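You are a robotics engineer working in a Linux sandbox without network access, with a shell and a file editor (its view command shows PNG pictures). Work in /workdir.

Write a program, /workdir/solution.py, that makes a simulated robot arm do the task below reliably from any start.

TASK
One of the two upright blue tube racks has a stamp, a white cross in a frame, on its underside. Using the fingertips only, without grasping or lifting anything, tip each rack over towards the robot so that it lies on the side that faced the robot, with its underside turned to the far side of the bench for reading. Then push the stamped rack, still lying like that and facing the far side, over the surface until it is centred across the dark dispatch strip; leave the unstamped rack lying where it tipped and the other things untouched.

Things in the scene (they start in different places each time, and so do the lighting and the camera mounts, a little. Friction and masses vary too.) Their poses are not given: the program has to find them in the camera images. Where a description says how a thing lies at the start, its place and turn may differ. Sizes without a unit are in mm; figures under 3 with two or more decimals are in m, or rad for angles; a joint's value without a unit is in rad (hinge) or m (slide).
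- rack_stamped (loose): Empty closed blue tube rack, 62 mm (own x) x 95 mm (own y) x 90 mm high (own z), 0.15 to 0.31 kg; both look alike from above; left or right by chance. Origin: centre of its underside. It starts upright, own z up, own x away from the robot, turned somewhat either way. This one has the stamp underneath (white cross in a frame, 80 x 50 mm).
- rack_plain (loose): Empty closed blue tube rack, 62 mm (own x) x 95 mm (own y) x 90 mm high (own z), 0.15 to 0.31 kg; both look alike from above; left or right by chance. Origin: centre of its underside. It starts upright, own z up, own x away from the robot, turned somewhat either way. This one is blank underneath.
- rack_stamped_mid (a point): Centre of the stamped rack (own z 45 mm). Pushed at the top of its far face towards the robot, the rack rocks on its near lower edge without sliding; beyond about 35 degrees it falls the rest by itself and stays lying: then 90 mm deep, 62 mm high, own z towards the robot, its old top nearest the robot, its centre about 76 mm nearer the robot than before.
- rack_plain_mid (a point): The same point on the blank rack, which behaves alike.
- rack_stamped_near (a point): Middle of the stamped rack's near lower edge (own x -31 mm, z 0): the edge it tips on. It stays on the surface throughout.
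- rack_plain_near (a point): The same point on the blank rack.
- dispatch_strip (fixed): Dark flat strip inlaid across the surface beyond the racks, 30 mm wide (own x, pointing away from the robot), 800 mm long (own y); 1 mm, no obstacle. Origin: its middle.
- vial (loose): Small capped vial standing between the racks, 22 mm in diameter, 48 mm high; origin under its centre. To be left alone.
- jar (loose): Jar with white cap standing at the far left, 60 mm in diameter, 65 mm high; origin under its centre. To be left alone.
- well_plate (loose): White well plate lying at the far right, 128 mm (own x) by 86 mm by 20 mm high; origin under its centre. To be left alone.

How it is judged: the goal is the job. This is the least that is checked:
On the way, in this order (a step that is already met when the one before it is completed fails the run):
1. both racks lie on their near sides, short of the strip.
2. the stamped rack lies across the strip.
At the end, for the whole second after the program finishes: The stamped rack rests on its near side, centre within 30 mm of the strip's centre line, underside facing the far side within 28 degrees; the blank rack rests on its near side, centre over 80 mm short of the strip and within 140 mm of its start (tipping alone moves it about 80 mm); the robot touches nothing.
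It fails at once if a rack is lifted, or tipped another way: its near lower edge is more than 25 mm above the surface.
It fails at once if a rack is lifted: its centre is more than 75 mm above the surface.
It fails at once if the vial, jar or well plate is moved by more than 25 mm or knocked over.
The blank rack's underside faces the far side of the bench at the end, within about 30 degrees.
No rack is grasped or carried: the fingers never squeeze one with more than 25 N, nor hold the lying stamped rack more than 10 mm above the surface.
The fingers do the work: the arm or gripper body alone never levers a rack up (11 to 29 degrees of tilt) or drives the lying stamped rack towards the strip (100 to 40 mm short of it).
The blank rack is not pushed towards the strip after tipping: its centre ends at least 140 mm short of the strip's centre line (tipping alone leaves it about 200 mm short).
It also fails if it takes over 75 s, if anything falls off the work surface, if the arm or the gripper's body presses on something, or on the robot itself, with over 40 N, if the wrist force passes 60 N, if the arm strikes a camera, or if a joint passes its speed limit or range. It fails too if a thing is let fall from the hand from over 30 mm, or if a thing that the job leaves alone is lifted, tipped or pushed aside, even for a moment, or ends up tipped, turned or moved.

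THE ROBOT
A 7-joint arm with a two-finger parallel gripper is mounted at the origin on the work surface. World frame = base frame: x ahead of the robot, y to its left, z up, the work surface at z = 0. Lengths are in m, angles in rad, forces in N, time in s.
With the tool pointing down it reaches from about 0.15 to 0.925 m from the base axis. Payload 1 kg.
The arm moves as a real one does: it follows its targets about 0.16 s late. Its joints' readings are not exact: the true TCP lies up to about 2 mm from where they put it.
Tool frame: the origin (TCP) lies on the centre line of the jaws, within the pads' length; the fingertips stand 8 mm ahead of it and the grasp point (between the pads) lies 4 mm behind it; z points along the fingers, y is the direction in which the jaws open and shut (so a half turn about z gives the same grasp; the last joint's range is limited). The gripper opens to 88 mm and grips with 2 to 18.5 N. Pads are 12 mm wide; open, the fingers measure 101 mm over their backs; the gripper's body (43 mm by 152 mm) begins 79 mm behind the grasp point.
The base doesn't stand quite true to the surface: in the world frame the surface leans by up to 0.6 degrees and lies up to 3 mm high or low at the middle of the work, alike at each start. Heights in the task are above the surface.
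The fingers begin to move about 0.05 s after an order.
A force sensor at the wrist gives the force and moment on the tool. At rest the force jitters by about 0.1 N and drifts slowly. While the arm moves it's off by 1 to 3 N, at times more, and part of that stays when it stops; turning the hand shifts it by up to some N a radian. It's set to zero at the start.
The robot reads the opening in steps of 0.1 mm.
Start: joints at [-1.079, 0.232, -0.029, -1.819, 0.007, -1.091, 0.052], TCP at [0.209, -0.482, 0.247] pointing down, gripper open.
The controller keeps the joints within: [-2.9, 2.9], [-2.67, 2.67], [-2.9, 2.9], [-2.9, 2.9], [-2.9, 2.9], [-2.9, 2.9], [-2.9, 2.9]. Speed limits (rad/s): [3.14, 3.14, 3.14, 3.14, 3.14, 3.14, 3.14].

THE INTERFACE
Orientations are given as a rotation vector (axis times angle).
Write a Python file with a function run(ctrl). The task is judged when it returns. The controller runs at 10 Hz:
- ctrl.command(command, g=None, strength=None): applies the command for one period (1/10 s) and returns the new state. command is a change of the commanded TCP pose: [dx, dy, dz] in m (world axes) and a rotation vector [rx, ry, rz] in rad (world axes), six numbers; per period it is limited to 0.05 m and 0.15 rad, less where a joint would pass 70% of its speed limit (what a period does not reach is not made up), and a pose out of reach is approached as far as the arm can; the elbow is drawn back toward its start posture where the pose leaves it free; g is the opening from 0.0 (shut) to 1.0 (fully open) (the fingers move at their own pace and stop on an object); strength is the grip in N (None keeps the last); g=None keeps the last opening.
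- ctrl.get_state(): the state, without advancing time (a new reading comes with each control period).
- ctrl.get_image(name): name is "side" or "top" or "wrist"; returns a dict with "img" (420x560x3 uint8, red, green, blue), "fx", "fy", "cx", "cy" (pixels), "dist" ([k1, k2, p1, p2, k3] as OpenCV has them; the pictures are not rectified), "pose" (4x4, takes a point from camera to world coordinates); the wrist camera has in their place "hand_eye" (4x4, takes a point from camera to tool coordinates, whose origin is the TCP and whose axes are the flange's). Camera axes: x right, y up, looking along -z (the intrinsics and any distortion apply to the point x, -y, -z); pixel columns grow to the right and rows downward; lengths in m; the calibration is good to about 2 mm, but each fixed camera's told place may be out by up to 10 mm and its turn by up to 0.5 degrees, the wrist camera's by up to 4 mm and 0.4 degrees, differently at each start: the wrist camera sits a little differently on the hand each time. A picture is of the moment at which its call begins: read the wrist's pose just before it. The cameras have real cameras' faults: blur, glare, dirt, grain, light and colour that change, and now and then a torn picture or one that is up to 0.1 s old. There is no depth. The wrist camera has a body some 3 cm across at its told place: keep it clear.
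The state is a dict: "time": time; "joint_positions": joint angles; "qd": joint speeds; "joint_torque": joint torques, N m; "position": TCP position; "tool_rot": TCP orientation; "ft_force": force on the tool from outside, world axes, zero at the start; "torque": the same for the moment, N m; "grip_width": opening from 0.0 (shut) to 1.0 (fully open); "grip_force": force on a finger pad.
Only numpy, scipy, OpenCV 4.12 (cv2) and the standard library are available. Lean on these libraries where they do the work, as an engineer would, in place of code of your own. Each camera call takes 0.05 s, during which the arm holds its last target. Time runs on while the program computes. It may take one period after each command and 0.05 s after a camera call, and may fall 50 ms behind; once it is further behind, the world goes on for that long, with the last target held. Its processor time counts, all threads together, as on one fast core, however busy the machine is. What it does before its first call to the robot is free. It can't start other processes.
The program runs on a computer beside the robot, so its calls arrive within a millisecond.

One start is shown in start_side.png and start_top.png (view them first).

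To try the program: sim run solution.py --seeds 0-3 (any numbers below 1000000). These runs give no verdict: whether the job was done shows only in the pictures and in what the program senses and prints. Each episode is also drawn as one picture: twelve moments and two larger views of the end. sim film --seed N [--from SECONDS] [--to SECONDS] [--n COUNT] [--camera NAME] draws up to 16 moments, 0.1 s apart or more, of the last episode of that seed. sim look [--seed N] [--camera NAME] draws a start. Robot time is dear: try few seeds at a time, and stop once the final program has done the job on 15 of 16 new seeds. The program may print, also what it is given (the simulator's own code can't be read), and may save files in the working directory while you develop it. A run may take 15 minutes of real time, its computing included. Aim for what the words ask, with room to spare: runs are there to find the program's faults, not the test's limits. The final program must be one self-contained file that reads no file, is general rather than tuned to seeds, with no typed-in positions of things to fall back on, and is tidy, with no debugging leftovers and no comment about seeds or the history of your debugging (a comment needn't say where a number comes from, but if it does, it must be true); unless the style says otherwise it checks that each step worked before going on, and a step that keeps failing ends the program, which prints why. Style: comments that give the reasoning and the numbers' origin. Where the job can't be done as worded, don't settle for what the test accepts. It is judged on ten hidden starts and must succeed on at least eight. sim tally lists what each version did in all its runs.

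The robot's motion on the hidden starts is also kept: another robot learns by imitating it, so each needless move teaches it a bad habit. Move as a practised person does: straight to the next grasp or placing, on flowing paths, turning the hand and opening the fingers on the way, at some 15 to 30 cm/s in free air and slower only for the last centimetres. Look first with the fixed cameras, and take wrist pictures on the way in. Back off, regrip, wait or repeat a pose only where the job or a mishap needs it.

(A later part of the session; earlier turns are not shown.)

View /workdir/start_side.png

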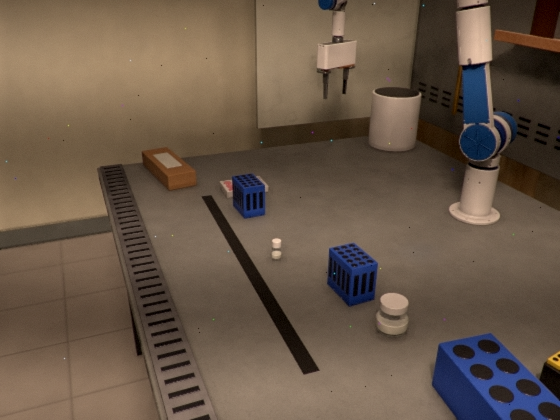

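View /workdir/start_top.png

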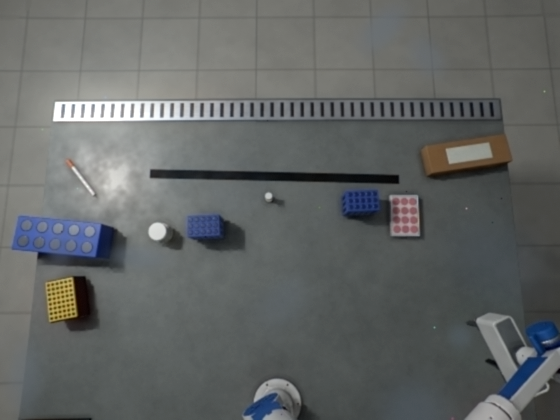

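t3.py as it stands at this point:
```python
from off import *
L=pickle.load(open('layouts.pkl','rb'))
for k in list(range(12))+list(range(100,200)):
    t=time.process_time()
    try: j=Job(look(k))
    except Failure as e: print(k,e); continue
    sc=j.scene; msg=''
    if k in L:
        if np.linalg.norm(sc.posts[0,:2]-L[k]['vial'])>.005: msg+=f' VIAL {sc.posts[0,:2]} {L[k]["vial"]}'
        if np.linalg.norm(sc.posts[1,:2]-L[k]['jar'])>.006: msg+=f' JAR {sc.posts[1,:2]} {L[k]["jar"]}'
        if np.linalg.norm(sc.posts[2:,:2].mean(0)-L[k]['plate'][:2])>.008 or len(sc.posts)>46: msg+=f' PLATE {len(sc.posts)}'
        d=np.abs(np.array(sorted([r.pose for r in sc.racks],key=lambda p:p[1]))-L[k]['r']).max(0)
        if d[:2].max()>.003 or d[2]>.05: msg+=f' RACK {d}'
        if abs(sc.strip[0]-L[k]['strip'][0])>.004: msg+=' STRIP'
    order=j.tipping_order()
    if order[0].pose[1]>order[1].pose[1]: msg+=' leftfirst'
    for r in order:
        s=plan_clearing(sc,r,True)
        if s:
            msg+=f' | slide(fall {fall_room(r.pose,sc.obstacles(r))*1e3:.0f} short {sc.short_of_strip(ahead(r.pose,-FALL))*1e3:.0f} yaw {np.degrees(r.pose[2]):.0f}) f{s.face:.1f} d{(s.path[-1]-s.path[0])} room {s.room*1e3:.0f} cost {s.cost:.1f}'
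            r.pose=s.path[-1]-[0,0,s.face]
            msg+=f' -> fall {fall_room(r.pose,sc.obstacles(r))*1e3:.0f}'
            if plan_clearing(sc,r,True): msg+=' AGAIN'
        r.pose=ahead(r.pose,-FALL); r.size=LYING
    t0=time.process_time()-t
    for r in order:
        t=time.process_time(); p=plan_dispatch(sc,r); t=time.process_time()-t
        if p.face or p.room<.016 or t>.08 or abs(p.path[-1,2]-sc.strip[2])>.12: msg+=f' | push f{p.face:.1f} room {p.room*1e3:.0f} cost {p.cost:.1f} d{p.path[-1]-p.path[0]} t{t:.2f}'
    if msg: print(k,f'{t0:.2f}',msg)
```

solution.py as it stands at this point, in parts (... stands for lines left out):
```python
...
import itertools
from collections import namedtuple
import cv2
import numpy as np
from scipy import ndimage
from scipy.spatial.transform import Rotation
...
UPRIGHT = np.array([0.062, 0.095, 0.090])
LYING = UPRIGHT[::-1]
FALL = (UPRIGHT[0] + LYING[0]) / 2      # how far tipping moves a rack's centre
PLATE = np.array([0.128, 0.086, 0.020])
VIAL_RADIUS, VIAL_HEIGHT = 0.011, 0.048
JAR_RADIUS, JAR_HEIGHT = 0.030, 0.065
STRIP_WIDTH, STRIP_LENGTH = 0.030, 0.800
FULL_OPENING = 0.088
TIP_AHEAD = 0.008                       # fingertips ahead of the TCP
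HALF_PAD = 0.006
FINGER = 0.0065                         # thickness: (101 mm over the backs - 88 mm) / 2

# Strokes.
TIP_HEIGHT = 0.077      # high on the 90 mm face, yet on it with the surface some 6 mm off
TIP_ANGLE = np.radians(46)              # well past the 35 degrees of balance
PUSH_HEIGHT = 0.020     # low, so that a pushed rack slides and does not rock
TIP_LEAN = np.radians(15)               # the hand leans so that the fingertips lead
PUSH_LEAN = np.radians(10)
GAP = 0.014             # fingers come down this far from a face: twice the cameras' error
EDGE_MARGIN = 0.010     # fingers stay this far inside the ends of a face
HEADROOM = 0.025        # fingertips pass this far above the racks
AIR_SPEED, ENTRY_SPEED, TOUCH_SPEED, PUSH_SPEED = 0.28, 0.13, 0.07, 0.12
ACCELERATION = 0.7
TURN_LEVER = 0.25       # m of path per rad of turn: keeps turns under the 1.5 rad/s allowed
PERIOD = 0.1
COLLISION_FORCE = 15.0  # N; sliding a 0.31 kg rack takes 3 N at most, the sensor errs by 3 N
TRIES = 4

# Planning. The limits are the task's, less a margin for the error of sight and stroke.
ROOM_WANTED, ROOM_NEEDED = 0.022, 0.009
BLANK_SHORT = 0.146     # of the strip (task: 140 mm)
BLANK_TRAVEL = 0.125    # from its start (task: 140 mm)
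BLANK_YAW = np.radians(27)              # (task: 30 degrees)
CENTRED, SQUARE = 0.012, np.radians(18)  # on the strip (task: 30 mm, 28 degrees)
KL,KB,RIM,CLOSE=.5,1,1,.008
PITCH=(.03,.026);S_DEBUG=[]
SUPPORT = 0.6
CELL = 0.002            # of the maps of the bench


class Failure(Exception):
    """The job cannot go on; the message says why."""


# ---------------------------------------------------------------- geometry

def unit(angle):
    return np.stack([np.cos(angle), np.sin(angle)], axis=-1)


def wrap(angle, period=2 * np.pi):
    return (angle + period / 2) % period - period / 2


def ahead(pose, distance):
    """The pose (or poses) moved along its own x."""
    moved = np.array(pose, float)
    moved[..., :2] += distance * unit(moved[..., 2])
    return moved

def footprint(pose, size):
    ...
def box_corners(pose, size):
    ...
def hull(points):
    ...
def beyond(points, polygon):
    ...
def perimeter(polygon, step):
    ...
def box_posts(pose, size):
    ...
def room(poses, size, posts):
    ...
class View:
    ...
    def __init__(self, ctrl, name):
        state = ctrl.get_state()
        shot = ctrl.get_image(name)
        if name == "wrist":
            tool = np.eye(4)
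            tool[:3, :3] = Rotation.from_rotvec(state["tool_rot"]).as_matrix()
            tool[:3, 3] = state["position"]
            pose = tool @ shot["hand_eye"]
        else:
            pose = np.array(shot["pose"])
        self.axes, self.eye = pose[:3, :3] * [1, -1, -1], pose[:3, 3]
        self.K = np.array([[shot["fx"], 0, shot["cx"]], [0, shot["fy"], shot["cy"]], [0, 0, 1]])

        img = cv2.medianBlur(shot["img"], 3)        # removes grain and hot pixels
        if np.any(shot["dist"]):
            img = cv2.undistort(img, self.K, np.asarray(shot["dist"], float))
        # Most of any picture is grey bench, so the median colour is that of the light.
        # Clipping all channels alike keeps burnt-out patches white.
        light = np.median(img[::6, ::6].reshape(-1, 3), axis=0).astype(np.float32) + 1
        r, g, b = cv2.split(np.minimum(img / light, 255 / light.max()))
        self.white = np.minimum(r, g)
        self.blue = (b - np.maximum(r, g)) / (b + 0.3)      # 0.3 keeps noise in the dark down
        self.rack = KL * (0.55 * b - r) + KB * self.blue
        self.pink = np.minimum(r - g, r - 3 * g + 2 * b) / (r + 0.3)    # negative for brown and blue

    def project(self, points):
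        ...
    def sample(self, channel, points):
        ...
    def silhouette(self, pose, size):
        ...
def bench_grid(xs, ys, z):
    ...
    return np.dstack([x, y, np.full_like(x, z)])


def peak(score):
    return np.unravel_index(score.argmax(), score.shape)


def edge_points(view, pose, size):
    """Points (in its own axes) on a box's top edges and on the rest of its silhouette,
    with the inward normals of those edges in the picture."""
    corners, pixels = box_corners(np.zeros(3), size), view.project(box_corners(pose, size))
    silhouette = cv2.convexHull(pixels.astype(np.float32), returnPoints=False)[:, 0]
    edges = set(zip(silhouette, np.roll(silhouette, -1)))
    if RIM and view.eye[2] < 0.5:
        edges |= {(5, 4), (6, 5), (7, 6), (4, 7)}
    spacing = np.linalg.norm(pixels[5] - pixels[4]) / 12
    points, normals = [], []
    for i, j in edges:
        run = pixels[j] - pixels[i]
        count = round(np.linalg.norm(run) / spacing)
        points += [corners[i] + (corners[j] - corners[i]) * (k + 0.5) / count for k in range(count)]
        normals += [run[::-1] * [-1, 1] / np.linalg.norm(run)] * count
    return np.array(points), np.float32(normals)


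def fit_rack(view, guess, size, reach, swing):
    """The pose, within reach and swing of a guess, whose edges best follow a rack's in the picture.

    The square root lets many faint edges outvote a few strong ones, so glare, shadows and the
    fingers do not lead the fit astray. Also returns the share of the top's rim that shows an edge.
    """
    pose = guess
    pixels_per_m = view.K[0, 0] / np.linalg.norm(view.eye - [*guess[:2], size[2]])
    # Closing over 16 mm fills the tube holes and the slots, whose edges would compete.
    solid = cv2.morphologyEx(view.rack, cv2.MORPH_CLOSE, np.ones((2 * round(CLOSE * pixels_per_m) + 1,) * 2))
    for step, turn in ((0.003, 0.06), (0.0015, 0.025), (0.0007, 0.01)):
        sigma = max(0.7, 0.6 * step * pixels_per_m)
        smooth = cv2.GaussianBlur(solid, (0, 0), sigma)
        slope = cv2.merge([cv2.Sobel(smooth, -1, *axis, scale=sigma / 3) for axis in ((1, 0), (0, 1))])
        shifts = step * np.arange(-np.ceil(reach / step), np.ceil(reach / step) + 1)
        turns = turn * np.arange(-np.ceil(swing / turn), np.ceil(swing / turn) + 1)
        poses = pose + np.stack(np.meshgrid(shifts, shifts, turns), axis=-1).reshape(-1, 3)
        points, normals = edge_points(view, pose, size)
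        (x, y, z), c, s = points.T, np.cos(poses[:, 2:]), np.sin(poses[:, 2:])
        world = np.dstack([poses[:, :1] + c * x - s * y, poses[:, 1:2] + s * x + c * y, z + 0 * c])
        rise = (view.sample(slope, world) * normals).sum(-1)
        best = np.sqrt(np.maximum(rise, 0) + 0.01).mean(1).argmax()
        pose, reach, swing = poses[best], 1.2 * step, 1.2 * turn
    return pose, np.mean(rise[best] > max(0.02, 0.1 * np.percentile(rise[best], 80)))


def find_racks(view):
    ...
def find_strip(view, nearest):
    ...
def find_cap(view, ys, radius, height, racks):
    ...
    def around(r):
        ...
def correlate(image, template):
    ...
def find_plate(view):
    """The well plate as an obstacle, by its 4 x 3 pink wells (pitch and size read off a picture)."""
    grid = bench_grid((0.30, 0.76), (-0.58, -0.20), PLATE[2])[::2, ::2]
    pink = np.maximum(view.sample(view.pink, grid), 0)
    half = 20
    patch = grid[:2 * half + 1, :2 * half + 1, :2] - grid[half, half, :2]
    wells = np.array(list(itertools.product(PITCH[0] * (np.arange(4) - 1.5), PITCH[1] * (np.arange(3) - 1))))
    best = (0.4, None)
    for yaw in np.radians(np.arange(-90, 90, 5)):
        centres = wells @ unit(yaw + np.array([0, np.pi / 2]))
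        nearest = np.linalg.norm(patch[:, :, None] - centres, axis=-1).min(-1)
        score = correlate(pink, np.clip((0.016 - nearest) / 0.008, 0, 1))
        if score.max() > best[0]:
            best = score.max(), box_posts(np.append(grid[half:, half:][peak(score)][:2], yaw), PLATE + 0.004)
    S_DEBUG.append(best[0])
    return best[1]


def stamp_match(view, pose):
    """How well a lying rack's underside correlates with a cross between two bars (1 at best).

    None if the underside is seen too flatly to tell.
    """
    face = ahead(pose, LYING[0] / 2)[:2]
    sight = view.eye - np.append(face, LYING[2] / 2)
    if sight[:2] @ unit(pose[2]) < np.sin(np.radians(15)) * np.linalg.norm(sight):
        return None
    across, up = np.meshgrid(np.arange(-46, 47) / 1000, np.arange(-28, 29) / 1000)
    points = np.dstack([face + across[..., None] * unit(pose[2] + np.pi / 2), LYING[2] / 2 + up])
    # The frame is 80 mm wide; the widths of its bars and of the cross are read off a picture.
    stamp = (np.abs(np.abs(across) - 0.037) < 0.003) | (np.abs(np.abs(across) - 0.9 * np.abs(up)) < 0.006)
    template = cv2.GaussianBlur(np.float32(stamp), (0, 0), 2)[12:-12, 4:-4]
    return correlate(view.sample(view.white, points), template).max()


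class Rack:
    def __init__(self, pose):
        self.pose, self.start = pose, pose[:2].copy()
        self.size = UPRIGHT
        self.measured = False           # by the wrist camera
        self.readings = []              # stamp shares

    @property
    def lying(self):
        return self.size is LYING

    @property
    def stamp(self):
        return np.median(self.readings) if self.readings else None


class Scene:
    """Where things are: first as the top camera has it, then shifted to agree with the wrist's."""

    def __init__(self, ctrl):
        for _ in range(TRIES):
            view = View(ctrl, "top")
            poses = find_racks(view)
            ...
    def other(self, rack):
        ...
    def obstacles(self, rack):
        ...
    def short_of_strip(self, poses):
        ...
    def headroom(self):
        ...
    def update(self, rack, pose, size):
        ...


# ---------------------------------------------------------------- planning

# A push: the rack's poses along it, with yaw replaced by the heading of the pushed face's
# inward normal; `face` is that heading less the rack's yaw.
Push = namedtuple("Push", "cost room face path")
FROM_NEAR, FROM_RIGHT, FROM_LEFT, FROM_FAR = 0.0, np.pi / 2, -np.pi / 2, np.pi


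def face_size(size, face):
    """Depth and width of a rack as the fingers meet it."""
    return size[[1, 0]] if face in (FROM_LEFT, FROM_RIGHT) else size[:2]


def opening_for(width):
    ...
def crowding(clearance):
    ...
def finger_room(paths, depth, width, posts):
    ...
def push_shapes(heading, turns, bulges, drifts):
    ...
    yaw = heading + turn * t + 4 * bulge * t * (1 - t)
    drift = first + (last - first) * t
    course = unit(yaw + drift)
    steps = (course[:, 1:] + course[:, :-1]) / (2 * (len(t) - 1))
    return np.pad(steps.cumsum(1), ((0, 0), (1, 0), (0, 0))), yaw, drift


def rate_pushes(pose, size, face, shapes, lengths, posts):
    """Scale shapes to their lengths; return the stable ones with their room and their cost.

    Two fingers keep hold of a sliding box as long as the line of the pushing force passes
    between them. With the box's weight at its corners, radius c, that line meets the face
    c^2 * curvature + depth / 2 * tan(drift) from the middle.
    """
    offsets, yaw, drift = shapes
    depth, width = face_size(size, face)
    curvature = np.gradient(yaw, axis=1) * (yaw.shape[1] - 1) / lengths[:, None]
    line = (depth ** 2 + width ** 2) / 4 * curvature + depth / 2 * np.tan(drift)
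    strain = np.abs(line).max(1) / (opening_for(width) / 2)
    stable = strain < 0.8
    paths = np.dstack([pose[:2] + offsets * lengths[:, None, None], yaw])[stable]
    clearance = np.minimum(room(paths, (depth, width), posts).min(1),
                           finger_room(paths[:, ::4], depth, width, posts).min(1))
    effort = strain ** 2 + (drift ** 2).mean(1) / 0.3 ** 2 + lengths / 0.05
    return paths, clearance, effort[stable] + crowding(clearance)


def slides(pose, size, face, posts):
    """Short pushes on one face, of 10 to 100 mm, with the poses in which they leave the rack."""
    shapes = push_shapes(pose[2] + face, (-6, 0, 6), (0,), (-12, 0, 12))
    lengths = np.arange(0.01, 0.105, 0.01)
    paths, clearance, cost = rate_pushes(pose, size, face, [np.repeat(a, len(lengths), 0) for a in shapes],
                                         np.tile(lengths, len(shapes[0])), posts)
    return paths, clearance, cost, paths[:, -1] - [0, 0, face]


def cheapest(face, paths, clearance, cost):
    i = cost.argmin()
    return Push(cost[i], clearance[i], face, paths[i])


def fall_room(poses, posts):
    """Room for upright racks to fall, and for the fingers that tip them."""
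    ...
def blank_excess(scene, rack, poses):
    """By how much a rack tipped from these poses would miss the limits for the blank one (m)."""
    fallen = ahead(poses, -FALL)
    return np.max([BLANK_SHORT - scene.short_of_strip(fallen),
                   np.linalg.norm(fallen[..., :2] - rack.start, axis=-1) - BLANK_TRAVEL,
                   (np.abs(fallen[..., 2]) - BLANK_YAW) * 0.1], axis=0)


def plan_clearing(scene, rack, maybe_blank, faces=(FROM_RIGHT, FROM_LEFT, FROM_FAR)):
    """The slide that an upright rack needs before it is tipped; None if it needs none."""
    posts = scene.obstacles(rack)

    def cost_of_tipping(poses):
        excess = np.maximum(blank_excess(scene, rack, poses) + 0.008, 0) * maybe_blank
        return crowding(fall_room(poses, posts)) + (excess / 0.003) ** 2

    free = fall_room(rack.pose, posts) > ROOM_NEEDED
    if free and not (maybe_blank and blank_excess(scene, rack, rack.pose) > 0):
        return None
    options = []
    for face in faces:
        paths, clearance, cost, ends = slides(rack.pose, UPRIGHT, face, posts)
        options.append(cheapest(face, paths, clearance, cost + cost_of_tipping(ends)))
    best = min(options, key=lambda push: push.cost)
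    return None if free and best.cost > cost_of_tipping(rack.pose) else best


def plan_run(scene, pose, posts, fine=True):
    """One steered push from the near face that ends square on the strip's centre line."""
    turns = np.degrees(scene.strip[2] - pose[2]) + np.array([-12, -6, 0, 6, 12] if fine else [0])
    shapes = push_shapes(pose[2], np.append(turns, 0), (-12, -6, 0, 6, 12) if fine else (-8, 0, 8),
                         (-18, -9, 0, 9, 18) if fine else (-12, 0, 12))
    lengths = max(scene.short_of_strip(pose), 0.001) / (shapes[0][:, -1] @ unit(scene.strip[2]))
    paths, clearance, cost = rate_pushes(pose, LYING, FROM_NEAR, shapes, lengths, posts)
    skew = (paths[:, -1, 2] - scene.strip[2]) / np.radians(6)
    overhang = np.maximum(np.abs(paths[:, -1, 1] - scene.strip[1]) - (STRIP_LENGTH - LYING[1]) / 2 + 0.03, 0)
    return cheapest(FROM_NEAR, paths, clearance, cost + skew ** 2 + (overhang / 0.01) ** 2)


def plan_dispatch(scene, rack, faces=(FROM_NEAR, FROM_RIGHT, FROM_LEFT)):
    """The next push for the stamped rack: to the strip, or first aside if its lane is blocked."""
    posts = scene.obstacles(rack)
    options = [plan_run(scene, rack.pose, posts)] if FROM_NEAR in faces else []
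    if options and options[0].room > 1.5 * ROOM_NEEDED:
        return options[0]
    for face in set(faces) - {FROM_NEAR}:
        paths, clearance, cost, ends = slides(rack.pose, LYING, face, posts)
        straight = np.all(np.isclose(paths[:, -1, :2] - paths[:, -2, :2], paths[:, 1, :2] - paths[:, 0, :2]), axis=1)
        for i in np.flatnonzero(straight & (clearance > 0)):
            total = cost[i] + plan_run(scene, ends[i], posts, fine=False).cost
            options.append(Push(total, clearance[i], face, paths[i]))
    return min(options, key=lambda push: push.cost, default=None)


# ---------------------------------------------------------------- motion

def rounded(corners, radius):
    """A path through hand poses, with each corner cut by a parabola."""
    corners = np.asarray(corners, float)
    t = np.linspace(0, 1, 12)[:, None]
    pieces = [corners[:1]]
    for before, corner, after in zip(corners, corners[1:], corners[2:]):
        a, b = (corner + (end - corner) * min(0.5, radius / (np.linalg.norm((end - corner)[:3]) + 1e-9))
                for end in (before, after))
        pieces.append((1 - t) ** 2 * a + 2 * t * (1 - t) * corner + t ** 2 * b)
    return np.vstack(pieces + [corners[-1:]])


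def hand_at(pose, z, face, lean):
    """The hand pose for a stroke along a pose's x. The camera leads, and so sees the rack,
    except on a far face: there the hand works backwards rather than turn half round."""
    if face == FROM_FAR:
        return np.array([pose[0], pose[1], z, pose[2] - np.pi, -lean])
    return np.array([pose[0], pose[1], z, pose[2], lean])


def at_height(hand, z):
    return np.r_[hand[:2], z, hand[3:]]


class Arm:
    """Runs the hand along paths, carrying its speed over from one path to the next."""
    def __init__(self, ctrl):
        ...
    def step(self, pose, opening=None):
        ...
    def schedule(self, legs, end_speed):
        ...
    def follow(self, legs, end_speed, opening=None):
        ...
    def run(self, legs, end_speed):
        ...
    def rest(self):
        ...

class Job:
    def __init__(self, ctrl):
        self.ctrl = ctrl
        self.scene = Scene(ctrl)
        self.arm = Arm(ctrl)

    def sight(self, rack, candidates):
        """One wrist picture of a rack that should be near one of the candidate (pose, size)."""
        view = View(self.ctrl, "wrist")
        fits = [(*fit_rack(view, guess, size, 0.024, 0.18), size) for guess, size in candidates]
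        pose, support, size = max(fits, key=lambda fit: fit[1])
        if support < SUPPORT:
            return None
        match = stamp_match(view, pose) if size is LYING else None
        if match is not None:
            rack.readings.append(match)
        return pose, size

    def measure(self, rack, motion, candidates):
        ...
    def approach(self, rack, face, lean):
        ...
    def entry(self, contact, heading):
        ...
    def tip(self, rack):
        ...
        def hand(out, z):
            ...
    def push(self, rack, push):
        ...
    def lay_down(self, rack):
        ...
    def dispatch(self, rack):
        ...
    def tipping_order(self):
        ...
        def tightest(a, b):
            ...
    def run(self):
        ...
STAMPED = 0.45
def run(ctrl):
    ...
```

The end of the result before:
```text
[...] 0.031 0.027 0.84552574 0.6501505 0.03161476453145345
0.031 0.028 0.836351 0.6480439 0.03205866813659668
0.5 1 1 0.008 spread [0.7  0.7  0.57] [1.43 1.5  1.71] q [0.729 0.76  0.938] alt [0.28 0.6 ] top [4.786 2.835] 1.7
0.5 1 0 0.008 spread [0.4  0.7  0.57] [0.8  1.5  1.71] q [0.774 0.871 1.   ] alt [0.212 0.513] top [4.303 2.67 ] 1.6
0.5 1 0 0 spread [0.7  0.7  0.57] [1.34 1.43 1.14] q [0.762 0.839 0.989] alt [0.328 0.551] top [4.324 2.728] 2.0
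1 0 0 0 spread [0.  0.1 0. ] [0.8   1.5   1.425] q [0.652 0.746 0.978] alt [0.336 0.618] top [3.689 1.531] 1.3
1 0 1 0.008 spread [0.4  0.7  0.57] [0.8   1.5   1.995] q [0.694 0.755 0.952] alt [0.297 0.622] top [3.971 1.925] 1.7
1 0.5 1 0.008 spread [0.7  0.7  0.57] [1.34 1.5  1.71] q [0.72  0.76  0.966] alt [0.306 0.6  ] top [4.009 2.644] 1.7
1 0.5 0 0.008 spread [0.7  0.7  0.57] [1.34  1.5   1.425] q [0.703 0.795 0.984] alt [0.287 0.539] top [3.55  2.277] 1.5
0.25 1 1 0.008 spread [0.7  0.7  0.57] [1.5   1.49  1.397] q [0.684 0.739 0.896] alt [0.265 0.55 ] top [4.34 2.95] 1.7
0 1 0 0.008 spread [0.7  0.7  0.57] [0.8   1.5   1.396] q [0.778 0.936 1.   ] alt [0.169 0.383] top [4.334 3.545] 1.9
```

```bash
cd /workdir; python3 - <<'E'
s=open('solution.py').read()
def rep(a,b):
    global s
    assert s.count(a)==1,a
    s=s.replace(a,b)
def sect(a,b,new):
    global s
    i=s.index(a); j=s.index(b,i) if b else len(s)
    s=s[:i]+new+s[j:]
sect('# Strokes.','class Failure','''# Strokes.
TIP_HEIGHT = 0.077      # high on the 90 mm face, yet on it with the surface some 6 mm off
TIP_ANGLE = np.radians(46)              # well past the 35 degrees of balance
PUSH_HEIGHT = 0.020     # low, so that a pushed rack slides and does not rock
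LEAN = np.radians(10)                   # the hand leans so that the fingertips lead
FAR_LEAN = np.radians(15)               # more at a far face, to show the camera the underside
GAP = 0.014             # fingers come down this far from a face: twice the wrist camera's error
EDGE_MARGIN = 0.010     # fingers stay this far inside the ends of a face
HEADROOM = 0.025        # fingertips pass at least this far above things
AIR_SPEED, DROP_SPEED, ENTRY_SPEED, PUSH_SPEED, TIP_SPEED, TOUCH_SPEED = 0.28, 0.20, 0.13, 0.14, 0.09, 0.07
ACCELERATION = 0.7
TURN_LEVER = 0.21       # m of path per rad of turn: keeps turns under the 1.5 rad/s allowed
PERIOD = 0.1
COLLISION_FORCE = 15.0  # N; sliding a 0.31 kg rack takes about 3 N, and the sensor errs by as much
TRIES = 4

# Planning. The limits are the task's, less a margin for the errors of sight and stroke.
ROOM_WANTED, ROOM_NEEDED, ROOM_LEAST = 0.022, 0.009, 0.004     # between a rack and other things
BLANK_SHORT = 0.146     # of the strip (task: 140 mm)
BLANK_TRAVEL = 0.125    # from its start (task: 140 mm)
BLANK_YAW = np.radians(27)                  # (task: 30 degrees)
CENTRED, SQUARE = 0.012, np.radians(18)     # on the strip (task: 30 mm, 28 degrees)

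# Sight.
CELL = 0.002            # of the maps of the bench
SUPPORT = 0.62          # share of a silhouette showing an edge: 0.7 to 1 for a true fit
STAMPED = 0.4           # correlation with the stamp: about 0.8 with it, about 0 without
WELL_PITCH = (0.028, 0.026)     # read off a picture


''')
rep('''        self.rack = KL * (0.55 * b - r) + KB * self.blue
''','''        # Higher on a rack, lit or shaded, than on the bench, in a shadow or on the strip.
        self.rack = 0.55 * b - r + 0.5 * self.blue
''')
sect('def edge_points','def fit_rack','''def silhouette_points(view, pose, size):
    """Points along a box's silhouette, in its own axes, and their inward normals in the picture."""
    corners, pixels = box_corners(np.zeros(3), size), view.project(box_corners(pose, size))
    order = cv2.convexHull(pixels.astype(np.float32), returnPoints=False)[:, 0]
    spacing = cv2.arcLength(pixels[order].astype(np.float32), True) / 56
    points, normals = [], []
    for i, j in zip(order, np.roll(order, -1)):
        run = pixels[j] - pixels[i]
        count = round(np.linalg.norm(run) / spacing)
        points += [corners[i] + (corners[j] - corners[i]) * (k + 0.5) / count for k in range(count)]
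        normals += [run[::-1] * [-1, 1] / np.linalg.norm(run)] * count
    return np.array(points), np.float32(normals)


''')
rep('edge_points(view','silhouette_points(view')
rep("whose edges best follow a rack's in the picture.","whose silhouette best follows a rack's edges.")
rep("the share of the top's rim that shows an edge","the share of the silhouette that shows an edge")
rep('round(CLOSE * pixels','round(0.008 * pixels')
rep('    S_DEBUG.append(best[0])\n','')
rep(' (pitch and size read off a picture)','')
rep('''    wells = np.array(list(itertools.product(PITCH[0] * (np.arange(4) - 1.5), PITCH[1] * (np.arange(3) - 1))))''',
    '''    wells = np.array(list(itertools.product((-1.5, -0.5, 0.5, 1.5), (-1, 0, 1)))) * WELL_PITCH''')
rep('''            best = score.max(), box_posts(np.append(grid[half:, half:][peak(score)][:2], yaw), PLATE + 0.004)
    return best[1]''','''            best = score.max(), np.append(grid[half:, half:][peak(score)][:2], yaw)
    return None if best[1] is None else box_posts(best[1], PLATE + 0.004)       # + the grid's step''')
rep('# stamp shares','# correlations with the stamp')
sect('def rate_pushes','def cheapest','''def rate_pushes(pose, size, face, shapes, lengths, posts):
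    """Scale shapes to their lengths; return the stable ones with their room and their cost.

    Two fingers keep control of a sliding box as long as the line of the pushing force passes
    between them. With the box's weight at its corners, radius c, that line meets the face
    c^2 * curvature + depth / 2 * tan(drift) from the middle.
    """
    offsets, yaw, drift = shapes
    depth, width = face_size(size, face)
    curvature = np.gradient(yaw, axis=1) * (yaw.shape[1] - 1) / lengths[:, None]
    line = (depth ** 2 + width ** 2) / 4 * curvature + depth / 2 * np.tan(drift)
    strain = np.abs(line).max(1) / (opening_for(width) / 2)
    stable = strain < 0.8
    paths = np.dstack([pose[:2] + offsets * lengths[:, None, None], yaw])[stable]
    rooms = room(paths, (depth, width), posts)
    rooms += max(ROOM_NEEDED - rooms[0, 0], 0)      # a rack that starts close may still move away
    clearance = np.minimum(rooms.min(1), finger_room(paths[:, ::4], depth, width, posts).min(1))
    effort = strain ** 2 + (drift ** 2).mean(1) / 0.3 ** 2 + lengths / 0.05
    return paths, clearance, effort[stable] + crowding(clearance) + crowding(rooms).mean(1)


def slides(pose, size, face, posts, turns=(0,), drifts=(0,)):
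    """Short pushes on one face, of 10 to 100 mm, with the poses in which they leave the rack."""
    shapes = push_shapes(pose[2] + face, turns, (0,), drifts)
    lengths = np.arange(0.01, 0.105, 0.01)
    paths, clearance, cost = rate_pushes(pose, size, face, [np.repeat(a, len(lengths), 0) for a in shapes],
                                         np.tile(lengths, len(shapes[0])), posts)
    return paths, clearance, cost, paths[:, -1] - [0, 0, face]


''')
sect('def plan_clearing','def plan_run','''def plan_clearing(scene, rack, maybe_blank, side=None):
    """The slide that an upright rack needs before it is tipped; None if it needs none.

    It needs one if it would fall on something or, being perhaps the blank one, would lie too
    near the strip or too far turned. With `side` given, the best slide from that side.
    """
    posts = scene.obstacles(rack)

    def cost_of_tipping(poses):
        excess = np.maximum(blank_excess(scene, rack, poses) + 0.008, 0) * maybe_blank
        return crowding(fall_room(poses, posts)) + (excess / 0.003) ** 2 + 2 * np.abs(poses[..., 2])

    free = side is None and fall_room(rack.pose, posts) > ROOM_NEEDED
    if free and not (maybe_blank and blank_excess(scene, rack, rack.pose) > 0):
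        return None
    options = []
    for face in (FROM_RIGHT, FROM_LEFT, FROM_FAR) if side is None else (side,):
        paths, clearance, cost, ends = slides(rack.pose, UPRIGHT, face, posts, (-6, 0, 6), (-12, 0, 12))
        options.append(cheapest(face, paths, clearance, cost + cost_of_tipping(ends)))
    best = min(options, key=lambda push: push.cost)
    return None if free and best.cost > cost_of_tipping(rack.pose) else best


''')
sect('def plan_dispatch','# ------','''def plan_dispatch(scene, rack, faces=(FROM_NEAR, FROM_RIGHT, FROM_LEFT)):
    """The next push for the stamped rack: to the strip, or first aside if its lane is blocked."""
    posts = scene.obstacles(rack)
    options = [plan_run(scene, rack.pose, posts)] if FROM_NEAR in faces else []
    if options and options[0].room > 1.5 * ROOM_NEEDED:
        return options[0]
    for face in set(faces) - {FROM_NEAR}:
        for path, clearance, cost, end in zip(*slides(rack.pose, LYING, face, posts)):
            total = EXTRA_STROKE + cost + plan_run(scene, end, posts, fine=False).cost
            options.append(Push(total, clearance, face, path))
    return min(options, key=lambda push: push.cost)


''')
rep('np.pi / 2, -np.pi / 2, np.pi\n','np.pi / 2, -np.pi / 2, np.pi\nEXTRA_STROKE = 2.0      # costs as much as passing something at 13 mm\n')
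sect('def hand_at','def at_height','''def hand_at(pose, z, face):
    """The hand pose for a stroke along a pose's x. The camera leads, and so sees the rack,
    except at a far face: there the hand works backwards rather than turn half round."""
    if face == FROM_FAR:
        return np.array([pose[0], pose[1], z, pose[2] - np.pi, -FAR_LEAN])
    return np.array([pose[0], pose[1], z, pose[2], LEAN])


''')
rep('''def wrap(angle, period=2 * np.pi):
    return (angle + period / 2) % period - period / 2


''','')
sect('    def sight(self',None,'''    def sight(self, rack, candidates, reach=0.024, swing=0.18):
        """One wrist picture of a rack that should be near one of the candidate (pose, size)."""
        view = View(self.ctrl, "wrist")
        fits = [(*fit_rack(view, guess, size, reach, swing), size) for guess, size in candidates]
        pose, support, size = max(fits, key=lambda fit: fit[1])
        if support < SUPPORT:
            return None
        match = stamp_match(view, pose) if size is LYING else None
        if match is not None:
            rack.readings.append(match)
        return pose, size

    def measure(self, rack, motion, candidates):
        """Measure a rack in the last periods of a motion.

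        A picture may be torn or old, so two must agree; the hand stops for more only if none do.
        """
        sights = [self.sight(rack, candidates) for left in motion if left < 3]
        for _ in range(2 * TRIES):
            for a, b in itertools.combinations([s for s in sights[::-1] if s], 2):
                if a[1] is b[1] and np.all(np.abs(a[0] - b[0]) < [0.004, 0.004, 0.05]):
                    self.scene.update(rack, (a[0] + b[0]) / 2, a[1])
                    return
            self.arm.rest()
            sights.append(self.sight(rack, candidates, reach=0.04, swing=0.45))
        raise Failure("the wrist camera does not find the rack where it should be")

    def approach(self, rack, face):
        """Fly to above the start of a stroke, measuring the rack on the way in."""
        start, low = self.arm.pose, self.scene.headroom()
        depth, width = face_size(rack.size, face)
        end = hand_at(ahead(rack.pose + [0, 0, face], -(depth / 2 + HALF_PAD + GAP)), low, face)
        high = low + min(0.04, 0.4 * np.linalg.norm(end[:2] - start[:2]))
        corners = [start, at_height(end, high), end]
        if start[2] < high - 0.002:
            corners.insert(1, at_height(start, high))
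        motion = self.arm.follow([(rounded(corners, 0.06), AIR_SPEED)], ENTRY_SPEED, opening_for(width))
        self.measure(rack, motion, [(rack.pose, rack.size)])

    def entry(self, contact, heading):
        """Legs from above, down behind a face and forward to touch it."""
        back = contact - GAP * np.r_[unit(heading), 0, 0, 0]
        over = at_height(back, 0.4 * back[2] + 0.6 * self.arm.pose[2])
        path = rounded([self.arm.pose, over, back, contact], 0.012)
        return [(path[:-CORNER_POINTS], DROP_SPEED), (path[-CORNER_POINTS:], TOUCH_SPEED)]

    def tip(self, rack):
        """Carry the top of the far face round the near lower edge, then rise and look.

        On that circle the fingertips do not rub down the face, which would hold the rack back.
        """
        pivot = ahead(rack.pose + [0, 0, FROM_FAR], UPRIGHT[0] / 2)

        def hand(out, z):
            return hand_at(ahead(pivot, -out - HALF_PAD), z, FROM_FAR)

        angles = np.arctan2(TIP_HEIGHT, UPRIGHT[0]) + np.linspace(0, TIP_ANGLE, 20)
        circle = np.hypot(TIP_HEIGHT, UPRIGHT[0]) * unit(angles)
        arc = np.array([hand(*point) for point in circle])
        out, z = circle[-1]
        away = rounded([arc[-1], hand(out - 0.008, z), hand(out - 0.004, z + 0.035)], 0.015)
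        legs = self.entry(arc[0], pivot[2]) + [(arc, TIP_SPEED), (away, TOUCH_SPEED)]
        self.measure(rack, self.arm.follow(legs, TOUCH_SPEED),
                     [(ahead(rack.pose, -FALL), LYING), (rack.pose, UPRIGHT)])

    def push(self, rack, push):
        """Slide a rack along a planned path, then draw the fingers off it, rise and look."""
        if push.room < ROOM_LEAST:
            raise Failure("there is no way to slide the rack without touching something")
        standoff = face_size(rack.size, push.face)[0] / 2 + HALF_PAD
        track = np.array([hand_at(pose, PUSH_HEIGHT, push.face) for pose in ahead(push.path, -standoff)])
        self.arm.run(self.entry(track[0], push.path[0, 2]) + [(track, PUSH_SPEED)], 0.0)
        back = track[-1] - GAP * np.r_[unit(push.path[-1, 2]), 0, 0, 0]
        away = rounded([track[-1], back, at_height(back, self.scene.headroom())], 0.02)
        self.arm.rest()         # lets the lagging arm reach the end before it reverses
        motion = self.arm.follow([(away, DROP_SPEED)], 0.0 if push.face == FROM_NEAR else TOUCH_SPEED)
        self.measure(rack, motion, [(push.path[-1] - [0, 0, push.face], rack.size)])

    def lay_down(self, rack):
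        """Tip a rack, sliding it first if need be. Each plan is made anew from the closer look."""
        maybe_blank = not self.scene.other(rack).blank
        for _ in range(TRIES + 1):
            slide = plan_clearing(self.scene, rack, maybe_blank)
            face = slide.face if slide else FROM_FAR
            self.approach(rack, face)
            slide = plan_clearing(self.scene, rack, maybe_blank, None if face == FROM_FAR else face)
            if slide is None:
                self.tip(rack)
            elif slide.face == face:
                self.push(rack, slide)
            if rack.lying:
                return
        raise Failure("a rack is still upright after several tries")

    def stamped_rack(self):
        """The one rack whose underside showed the stamp; in doubt, the camera looks again."""
        for doubtful in self.scene.racks + [None]:
            stamped = [rack for rack in self.scene.racks if rack.stamped]
            if len(stamped) == 1:
                return stamped[0]
            if doubtful:
                doubtful.readings.clear()
                self.approach(doubtful, FROM_FAR)
        raise Failure(f"{len(stamped)} undersides seem to bear the stamp")

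    def dispatch(self, rack):
        """Push the rack until it is seen to lie centred and square on the strip."""
        for _ in range(TRIES):
            face = plan_dispatch(self.scene, rack).face
            self.approach(rack, face)
            self.push(rack, plan_dispatch(self.scene, rack, [face]))
            short, skew = self.scene.short_of_strip(rack.pose), rack.pose[2] - self.scene.strip[2]
            result = (f"the stamped rack lies {1000 * short:+.0f} mm short of the strip's centre line, "
                      f"{np.degrees(skew):+.0f} degrees from square")
            if abs(short) < CENTRED and abs(skew) < SQUARE:
                return result
            if short < CENTRED:         # no run is left in which to mend it
                break
        raise Failure(result)

    def tipping_order(self):
        """The rack nearer to the hand first, unless the other order leaves them more room."""
        racks = sorted(self.scene.racks, key=lambda rack: np.linalg.norm(rack.pose[:2] - self.arm.pose[:2]))

        def tightest(order):
            first, second = (rack.pose for rack in order)
            return min(fall_room(first, box_posts(second, UPRIGHT)),
                       fall_room(second, box_posts(ahead(first, -FALL), LYING)), ROOM_WANTED)

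        return max(racks, racks[::-1], key=tightest)

    def run(self):
        for rack in self.tipping_order():
            self.lay_down(rack)
        stamped = self.stamped_rack()
        result = self.dispatch(stamped)
        blank = self.scene.other(stamped).pose
        print(f"Done: {result}; the blank one lies {1000 * self.scene.short_of_strip(blank):.0f} mm short, "
              f"turned {np.degrees(blank[2]):+.0f} degrees.")


def run(ctrl):
    try:
        Job(ctrl).run()
    except Failure as failure:
        print(f"Stopped: {failure}.")
''')
sect('    @property\n    def stamp(self)','class Scene','''    @property
    def stamped(self):
        return bool(self.readings) and np.median(self.readings) > STAMPED

    @property
    def blank(self):
        return bool(self.readings) and not self.stamped


''')
rep('    t = np.linspace(0, 1, 12)[:, None]','    t = np.linspace(0, 1, CORNER_POINTS)[:, None]')
rep('def rounded(','CORNER_POINTS = 12\n\n\ndef rounded(')
open('solution.py','w').write(s)
E
sed -i 's/if d\[:2\].max()>.003 or d\[2\]>.05/if d[:2].max()>.006 or d[2]>.07/' t3.py
export OMP_NUM_THREADS=1 OPENBLAS_NUM_THREADS=1; python3 t3.py
```

```text
5 0.12  | slide(fall 16 short 132 yaw 1) f3.1 d[-0.03  -0.002  0.105] room 23 cost 1.0 -> fall 23
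10 0.12  | push f1.6 room 90 cost 8.2 d[0.003 0.04  0.   ] t0.02
11 0.11  | push f-1.6 room 30 cost 10.2 d[-0.001 -0.09   0.   ] t0.02
106 0.12  | push f0.0 room 13 cost 6.4 d[ 0.187  0.029 -0.05 ] t0.02
109 0.12  JAR [0.512 0.358] [0.516 0.364]
113 0.12  RACK [0.012 0.002 0.071] | push f0.0 room 10 cost 7.5 d[0.154 0.004 0.04 ] t0.02
117 0.13  | slide(fall -47 short 209 yaw -10) f-1.6 d[-0.007 -0.06   0.105] room 31 cost 1.5 -> fall 21
119 0.12  JAR [0.45  0.326] [0.45  0.332]
121 0.13  | slide(fall -15 short 158 yaw 0) f1.6 d[0.   0.04 0.  ] room 56 cost 0.8 -> fall 25
122 0.13  | slide(fall 73 short 133 yaw 0) f3.1 d[-0.02 -0.    0.  ] room 79 cost 0.6 -> fall 73
123 0.13  | slide(fall 100 short 249 yaw -29) f3.1 d[-0.018  0.009  0.105] room 59 cost 1.5 -> fall 100
125 0.13  RACK [0.004 0.004 0.07 ] | slide(fall -16 short 143 yaw -15) f3.1 d[-0.035  0.02  -0.105] room 25 cost 14.6 -> fall 1 AGAIN | push f0.0 room 9 cost 9.3 d[ 0.175 -0.029  0.37 ] t0.02
129 0.13  JAR [0.424 0.282] [0.428 0.288]
130 0.14  | slide(fall 5 short 244 yaw 1) f3.1 d[-0.039 -0.011  0.105] room 21 cost 2.0 -> fall 20
134 0.13  | slide(fall -56 short 182 yaw -8) f1.6 d[0.011 0.079 0.   ] room 34 cost 1.9 -> fall 24
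140 0.14  RACK [0.002 0.003 0.122] | slide(fall 75 short 144 yaw 2) f3.1 d[-0.01 -0.    0.  ] room 100 cost 0.3 -> fall 72
142 0.16  | slide(fall 100 short 132 yaw -0) f3.1 d[-0.03  0.    0.  ] room 100 cost 0.6 -> fall 100 | slide(fall -52 short 222 yaw -3) f1.6 d[0.004 0.08  0.   ] room 36 cost 1.7 -> fall 28
143 0.15  | slide(fall -24 short 220 yaw -5) f1.6 d[0.006 0.07  0.   ] room 66 cost 1.6 -> fall 25
147 0.15  JAR [0.52 0.31] [0.522 0.316] | slide(fall -20 short 166 yaw 6) f-1.6 d[ 0.004 -0.04   0.   ] room 49 cost 1.1 -> fall 20
148 0.15  PLATE 41
149 0.15  RACK [0.002 0.002 0.088]
151 0.16  | slide(fall 8 short 183 yaw 11) f1.6 d[-0.004  0.02   0.   ] room 60 cost 0.8 -> fall 28
152 0.15  VIAL [0.52  0.014] [0.706 0.108]
153 0.15  JAR [0.486 0.38 ] [0.492 0.384]
156 0.15  JAR [0.468 0.272] [0.468 0.278] | push f0.0 room 10 cost 9.8 d[ 0.239  0.01  -0.025] t0.03
157 0.15  RACK [0.009 0.003 0.026] | push f0.0 room 14 cost 5.0 d[ 0.153  0.02  -0.065] t0.00
160 0.15  JAR [0.484 0.356] [0.482 0.362]
163 0.16  | slide(fall 32 short 136 yaw -0) f3.1 d[-0.02  0.    0.  ] room 33 cost 0.4 -> fall 32
166 0.16  PLATE 41
169 0.17  | slide(fall 39 short 130 yaw 11) f3.1 d[-0.03  -0.004 -0.105] room 37 cost 0.9 -> fall 38
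170 0.16  | push f0.0 room 15 cost 8.0 d[ 0.254 -0.07  -0.235] t0.01
174 0.17  | slide(fall -2 short 198 yaw 23) f-1.6 d[ 0.014 -0.037 -0.105] room 34 cost 1.7 -> fall 28
176 0.18  RACK [0.007 0.002 0.07 ]
178 0.17  JAR [0.484 0.352] [0.482 0.358]
187 0.17  | slide(fall 5 short 197 yaw -6) f1.6 d[0.002 0.02  0.   ] room 78 cost 0.6 -> fall 25
189 0.17  | slide(fall -7 short 208 yaw 14) f1.6 d[-0.007  0.029  0.   ] room 49 cost 1.1 -> fall 23
190 0.17  | slide(fall 73 short 134 yaw 3) f3.1 d[-0.02  -0.001  0.   ] room 100 cost 0.5 -> fall 71
192 0.17  JAR [0.478 0.326] [0.48  0.334]
194 0.18  | slide(fall -39 short 227 yaw -8) f1.6 d[0.009 0.059 0.   ] room 33 cost 1.5 -> fall 21
196 0.17  leftfirst | slide(fall 6 short 286 yaw -15) f1.6 d[0.01  0.039 0.   ] room 47 cost 1.4 -> fall 21
197 0.17  | slide(fall -35 short 226 yaw 5) f-1.6 d[ 0.006 -0.06   0.   ] room 31 cost 1.4 -> fall 25
198 0.17  RACK [0.01  0.002 0.054] | push f1.6 room 62 cost 8.6 d[0.002 0.05  0.   ] t0.03
```

```bash
cd /workdir; python3 - <<'E'
s=open('solution.py').read()
def rep(a,b):
    global s
    assert s.count(a)==1,a
    s=s.replace(a,b)
rep('''    def cost_of_tipping(poses):
        excess = np.maximum(blank_excess(scene, rack, poses) + 0.008, 0) * maybe_blank
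        return crowding(fall_room(poses, posts)) + (excess / 0.003) ** 2 + 2 * np.abs(poses[..., 2])

    free = side is None and fall_room(rack.pose, posts) > ROOM_NEEDED
''','''    free = side is None and fall_room(rack.pose, posts) > ROOM_NEEDED

    def cost_of_tipping(poses):
        miss = (np.maximum(blank_excess(scene, rack, poses) + 0.008, 0) * maybe_blank / 0.003) ** 2
        if not free:        # a clear fall comes first; a second slide can mend the rest
            miss = np.minimum(miss, EXTRA_STROKE)
        return crowding(fall_room(poses, posts)) + miss + 2 * np.abs(poses[..., 2])

''')
rep('''    posts = scene.obstacles(rack)

    free''','''    posts = scene.obstacles(rack)
    free''')
rep('reach=0.024, swing=0.18','reach=0.024, swing=0.24')
open('solution.py','w').write(s)
E
export OMP_NUM_THREADS=1 OPENBLAS_NUM_THREADS=1; python3 t3.py | grep -E "AGAIN|^125"; sim run dev.py --seeds 198,148,196,123,169,174,168,10 2>&1 | grep -v printed
```

```text
125 0.18  RACK [0.004 0.004 0.07 ] | slide(fall -16 short 143 yaw -15) f1.6 d[0.01  0.039 0.   ] room 41 cost 3.3 -> fall 24 AGAIN
seed 198: ran (19.67 s, 0.17 s of it while the program computed)
  peaks (forces smoothed over 0.04 s; joint_speed as a share of its limit): {'wrist_N': 2.42, 'joint_speed': 0.67}
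    0.2-2.7 approach [ 0.5437 -0.1653 -0.175 ] -> [ 0.5411 -0.166  -0.24  ]  
    2.7-4.9 tip [ 0.5411 -0.166  -0.24  ] -> [ 0.4646 -0.1488 -0.24  ] lying [0.   0.05 0.02]
    4.9-6.3 approach [ 0.4936  0.05   -0.05  ] -> [0.4999 0.05   0.0075]  
    6.3-8.5 tip [0.4999 0.05   0.0075] -> [ 0.4213  0.0516 -0.0225] lying [0.85 0.79 0.83]
    8.5-10.3 approach [ 0.4213  0.0516 -0.0225] -> [ 0.4213  0.0501 -0.0075] lying 
      push face 1.57 room 51 cost 8.6 to [ 0.4216  0.1001 -0.0075]
    10.3-12.3 push [ 0.4213  0.0501 -0.0075] -> [ 0.4208  0.0986 -0.0075] lying 
    12.3-14.2 approach [ 0.4208  0.0986 -0.0075] -> [ 0.42    0.0979 -0.0075] lying 
      push face 0.00 room 23 cost 5.7 to [ 0.6966  0.1172 -0.01  ]
    14.2-17.9 push [ 0.42    0.0979 -0.0075] -> [ 0.6951  0.1169 -0.01  ] lying 
    Done: the stamped rack lies +1 mm short of the strip's centre line, +0 degrees from square; the blank one lies 229 mm short, turned -14 degrees.
    record 8
seed 148: ran (15.12 s, 0.12 s of it while the program computed)
  peaks (forces smoothed over 0.04 s; joint_speed as a share of its limit): {'wrist_N': 2.36, 'joint_speed': 0.43}
    0.2-3.2 approach [ 0.5417 -0.0355  0.33  ] -> [ 0.5484 -0.0295  0.32  ]  
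    3.2-5.4 tip [ 0.5484 -0.0295  0.32  ] -> [ 0.4729 -0.0546  0.31  ] lying [0.85 0.85 0.82]
    5.4-6.6 approach [ 0.4689  0.0963 -0.05  ] -> [ 0.4686  0.0956 -0.025 ]  
    6.6-8.8 tip [ 0.4686  0.0956 -0.025 ] -> [ 0.3888  0.0974 -0.0325] lying [0.04 0.05 0.04]
    8.8-10.0 approach [ 0.4729 -0.0546  0.31  ] -> [ 0.4721 -0.0568  0.32  ] lying 
      push face 0.00 room 26 cost 4.3 to [ 0.6832 -0.0173  0.05  ]
    10.0-13.4 push [ 0.4721 -0.0568  0.32  ] -> [ 0.6847 -0.0166  0.05  ] lying 
    Done: the stamped rack lies -2 mm short of the strip's centre line, -0 degrees from square; the blank one lies 288 mm short, turned -2 degrees.
    record 6
seed 196: ran (19.12 s, 0.12 s of it while the program computed)
  peaks (forces smoothed over 0.04 s; joint_speed as a share of its limit): {'wrist_N': 3.16, 'joint_speed': 0.55}
    0.2-3.3 approach [ 0.4778  0.0118 -0.285 ] -> [ 0.4763  0.02   -0.3   ]  
      push face 1.57 room 49 cost 1.4 to [ 0.4881  0.0582 -0.3   ]
    3.3-5.6 push [ 0.4763  0.02   -0.3   ] -> [ 0.4878  0.056  -0.29  ]  
    5.6-7.4 approach [ 0.4878  0.056  -0.29  ] -> [ 0.4863  0.0542 -0.2975]  
    7.4-9.6 tip [ 0.4863  0.0542 -0.2975] -> [ 0.4129  0.0764 -0.315 ] lying [0. 0. 0.]
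    9.6-11.1 approach [ 0.5912 -0.0598  0.245 ] -> [ 0.5938 -0.0609  0.2675]  
    11.1-13.3 tip [ 0.5938 -0.0609  0.2675] -> [ 0.5202 -0.081   0.2525] lying [0.74 0.8  0.77]
    13.3-14.2 approach [ 0.5202 -0.081   0.2525] -> [ 0.5175 -0.0825  0.2675] lying 
      push face 0.00 room 23 cost 4.8 to [ 0.6876 -0.1165 -0.05  ]
    14.2-17.4 push [ 0.5175 -0.0825  0.2675] -> [ 0.6868 -0.115  -0.045 ] lying 
    Done: the stamped rack lies +1 mm short of the strip's centre line, +0 degrees from square; the blank one lies 284 mm short, turned -18 degrees.
    record 7
seed 123: ran (18.62 s, 0.17 s of it while the program computed)
  peaks (forces smoothed over 0.04 s; joint_speed as a share of its limit): {'wrist_N': 3.24, 'joint_speed': 0.17}
    0.2-2.3 approach [ 0.511 -0.232 -0.485] -> [ 0.5035 -0.2406 -0.495 ]  
      push face 3.14 room 58 cost 1.5 to [ 0.4854 -0.2321 -0.3903]
    2.3-4.5 push [ 0.5035 -0.2406 -0.495 ] -> [ 0.4877 -0.2324 -0.4028]  
    4.5-4.8 approach [ 0.4877 -0.2324 -0.4028] -> [ 0.4884 -0.2328 -0.3978]  
    4.8-7.1 tip [ 0.4884 -0.2328 -0.3978] -> [ 0.418  -0.2033 -0.3978] lying [0.86 0.86 0.87]
    7.1-9.0 approach [ 0.5705  0.1086 -0.225 ] -> [ 0.5742  0.1097 -0.22  ]  
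    9.0-11.2 tip [ 0.5742  0.1097 -0.22  ] -> [ 0.4989  0.1263 -0.22  ] lying [0.06 0.03 0.06]
    11.2-13.0 approach [ 0.418  -0.2033 -0.3978] -> [ 0.4165 -0.2041 -0.3978] lying 
      push face 0.00 room 69 cost 5.7 to [ 0.6925 -0.2526  0.05  ]
    13.0-16.9 push [ 0.4165 -0.2041 -0.3978] -> [ 0.691  -0.2537  0.055 ] lying 
    Done: the stamped rack lies +2 mm short of the strip's centre line, +0 degrees from square; the blank one lies 174 mm short, turned -13 degrees.
    record 9
seed 169: ran (14.8 s, 0.1 s of it while the program computed)
  peaks (forces smoothed over 0.04 s; joint_speed as a share of its limit): {'wrist_N': 2.64, 'joint_speed': 0.41}
    0.1-3.0 approach [ 0.4592 -0.0352  0.22  ] -> [ 0.4648 -0.0393  0.2675]  
    3.0-5.2 tip [ 0.4648 -0.0393  0.2675] -> [ 0.3889 -0.0598  0.2725] lying [ 0.08  0.   -0.06]
    5.2-7.2 approach [0.6113 0.2539 0.19  ] -> [0.6113 0.2577 0.16  ]  
    7.2-9.3 tip [0.6113 0.2577 0.16  ] -> [0.5333 0.2429 0.17  ] lying [0.8  0.8  0.75]
    9.3-10.3 approach [0.5333 0.2429 0.17  ] -> [0.5321 0.2414 0.17  ] lying 
      push face 0.00 room 41 cost 2.8 to [0.669  0.2558 0.04  ]
    10.3-13.1 push [0.5321 0.2414 0.17  ] -> [0.669  0.2543 0.04  ] lying 
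    Done: the stamped rack lies +0 mm short of the strip's centre line, +0 degrees from square; the blank one lies 293 mm short, turned +16 degrees.
    record 10
seed 174: ran (20.59 s, 0.09 s of it while the program computed)
  peaks (forces smoothed over 0.04 s; joint_speed as a share of its limit): {'wrist_N': 2.82, 'joint_speed': 0.49}
    0.1-2.9 approach [ 0.5985 -0.1708  0.025 ] -> [ 0.6079 -0.1663  0.01  ]  
    2.9-5.0 tip [ 0.6079 -0.1663  0.01  ] -> [ 0.5282 -0.1679  0.005 ] lying [0.82 0.82 0.82]
    5.0-7.7 approach [0.5719 0.2607 0.45  ] -> [0.5685 0.2599 0.44  ]  
      push face -1.57 room 31 cost 1.8 to [0.5854 0.2351 0.3353]
    7.7-9.9 push [0.5685 0.2599 0.44  ] -> [0.5857 0.2318 0.3353]  
    9.9-11.8 approach [0.5857 0.2318 0.3353] -> [0.5891 0.2382 0.3353]  
    11.8-13.9 tip [0.5891 0.2382 0.3353] -> [0.5135 0.2123 0.3353] lying [0.03 0.01 0.02]
    13.9-16.0 approach [ 0.5282 -0.1679  0.005 ] -> [ 0.526  -0.1694  0.015 ] lying 
      push face 0.00 room 72 cost 3.2 to [ 0.6853 -0.1706 -0.03  ]
    16.0-18.8 push [ 0.526  -0.1694  0.015 ] -> [ 0.6876 -0.1699 -0.035 ] lying 
    Done: the stamped rack lies -2 mm short of the strip's centre line, -0 degrees from square; the blank one lies 183 mm short, turned +19 degrees.
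    record 12
seed 168: ran (14.6 s, 0.1 s of it while the program computed)
  peaks (forces smoothed over 0.04 s; joint_speed as a share of its limit): {'wrist_N': 5.43, 'joint_speed': 0.38}
    0.1-2.4 approach [ 0.5043 -0.2268 -0.315 ] -> [ 0.5051 -0.2271 -0.3225]  
    2.4-4.5 tip [ 0.5051 -0.2271 -0.3225] -> [ 0.4311 -0.2064 -0.2975] lying [0.09 0.08 0.08]
    4.5-6.7 approach [0.567  0.1502 0.05  ] -> [0.5722 0.1513 0.07  ]  
    6.7-8.8 tip [0.5722 0.1513 0.07  ] -> [0.4956 0.1448 0.0725] lying [0.45 0.42 0.42]
    8.8-9.8 approach [0.4956 0.1448 0.0725] -> [0.4952 0.144  0.0825] lying 
      push face 0.00 room 100 cost 3.7 to [ 0.68    0.1479 -0.04  ]
    9.8-12.8 push [0.4952 0.144  0.0825] -> [ 0.6793  0.1464 -0.04  ] lying 
    Done: the stamped rack lies +1 mm short of the strip's centre line, -0 degrees from square; the blank one lies 235 mm short, turned -17 degrees.
    record 11
seed 10: ran (19.8 s, 0.1 s of it while the program computed)
  peaks (forces smoothed over 0.04 s; joint_speed as a share of its limit): {'wrist_N': 3.59, 'joint_speed': 0.66}
    0.1-2.8 approach [ 0.5887 -0.2115 -0.035 ] -> [ 0.5895 -0.2126 -0.07  ]  
    2.8-5.0 tip [ 0.5895 -0.2126 -0.07  ] -> [ 0.5125 -0.2085 -0.075 ] lying [0.01 0.   0.02]
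    5.0-6.6 approach [ 0.5088  0.0647 -0.075 ] -> [ 0.5051  0.068  -0.1325]  
    6.6-8.8 tip [ 0.5051  0.068  -0.1325] -> [ 0.4289  0.0769 -0.1375] lying [0.81 0.77 0.79]
    8.8-10.5 approach [ 0.4289  0.0769 -0.1375] -> [ 0.4252  0.0724 -0.1175] lying 
      push face 1.57 room 95 cost 8.3 to [ 0.4311  0.122  -0.1175]
    10.5-12.6 push [ 0.4252  0.0724 -0.1175] -> [ 0.4311  0.1183 -0.1125] lying 
    12.6-14.4 approach [ 0.4311  0.1183 -0.1125] -> [ 0.4319  0.122  -0.1125] lying 
      push face 0.00 room 22 cost 5.3 to [ 0.6925  0.1203 -0.04  ]
    14.4-18.1 push [ 0.4319  0.122  -0.1125] -> [ 0.6902  0.1218 -0.035 ] lying 
    Done: the stamped rack lies +2 mm short of the strip's centre line, +0 degrees from square; the blank one lies 167 mm short, turned -4 degrees.
    record 13
seed 10 drawn, picture: /workdir/pics/film_26_10.png
seed 123 drawn, picture: /workdir/pics/film_26_123.png
seed 148 drawn, picture: /workdir/pics/film_26_148.png
seed 168 drawn, picture: /workdir/pics/film_26_168.png
seed 169 drawn, picture: /workdir/pics/film_26_169.png
seed 174 drawn, picture: /workdir/pics/film_26_174.png
seed 196 drawn, picture: /workdir/pics/film_26_196.png
seed 198 drawn, picture: /workdir/pics/film_26_198.png
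8 run
```

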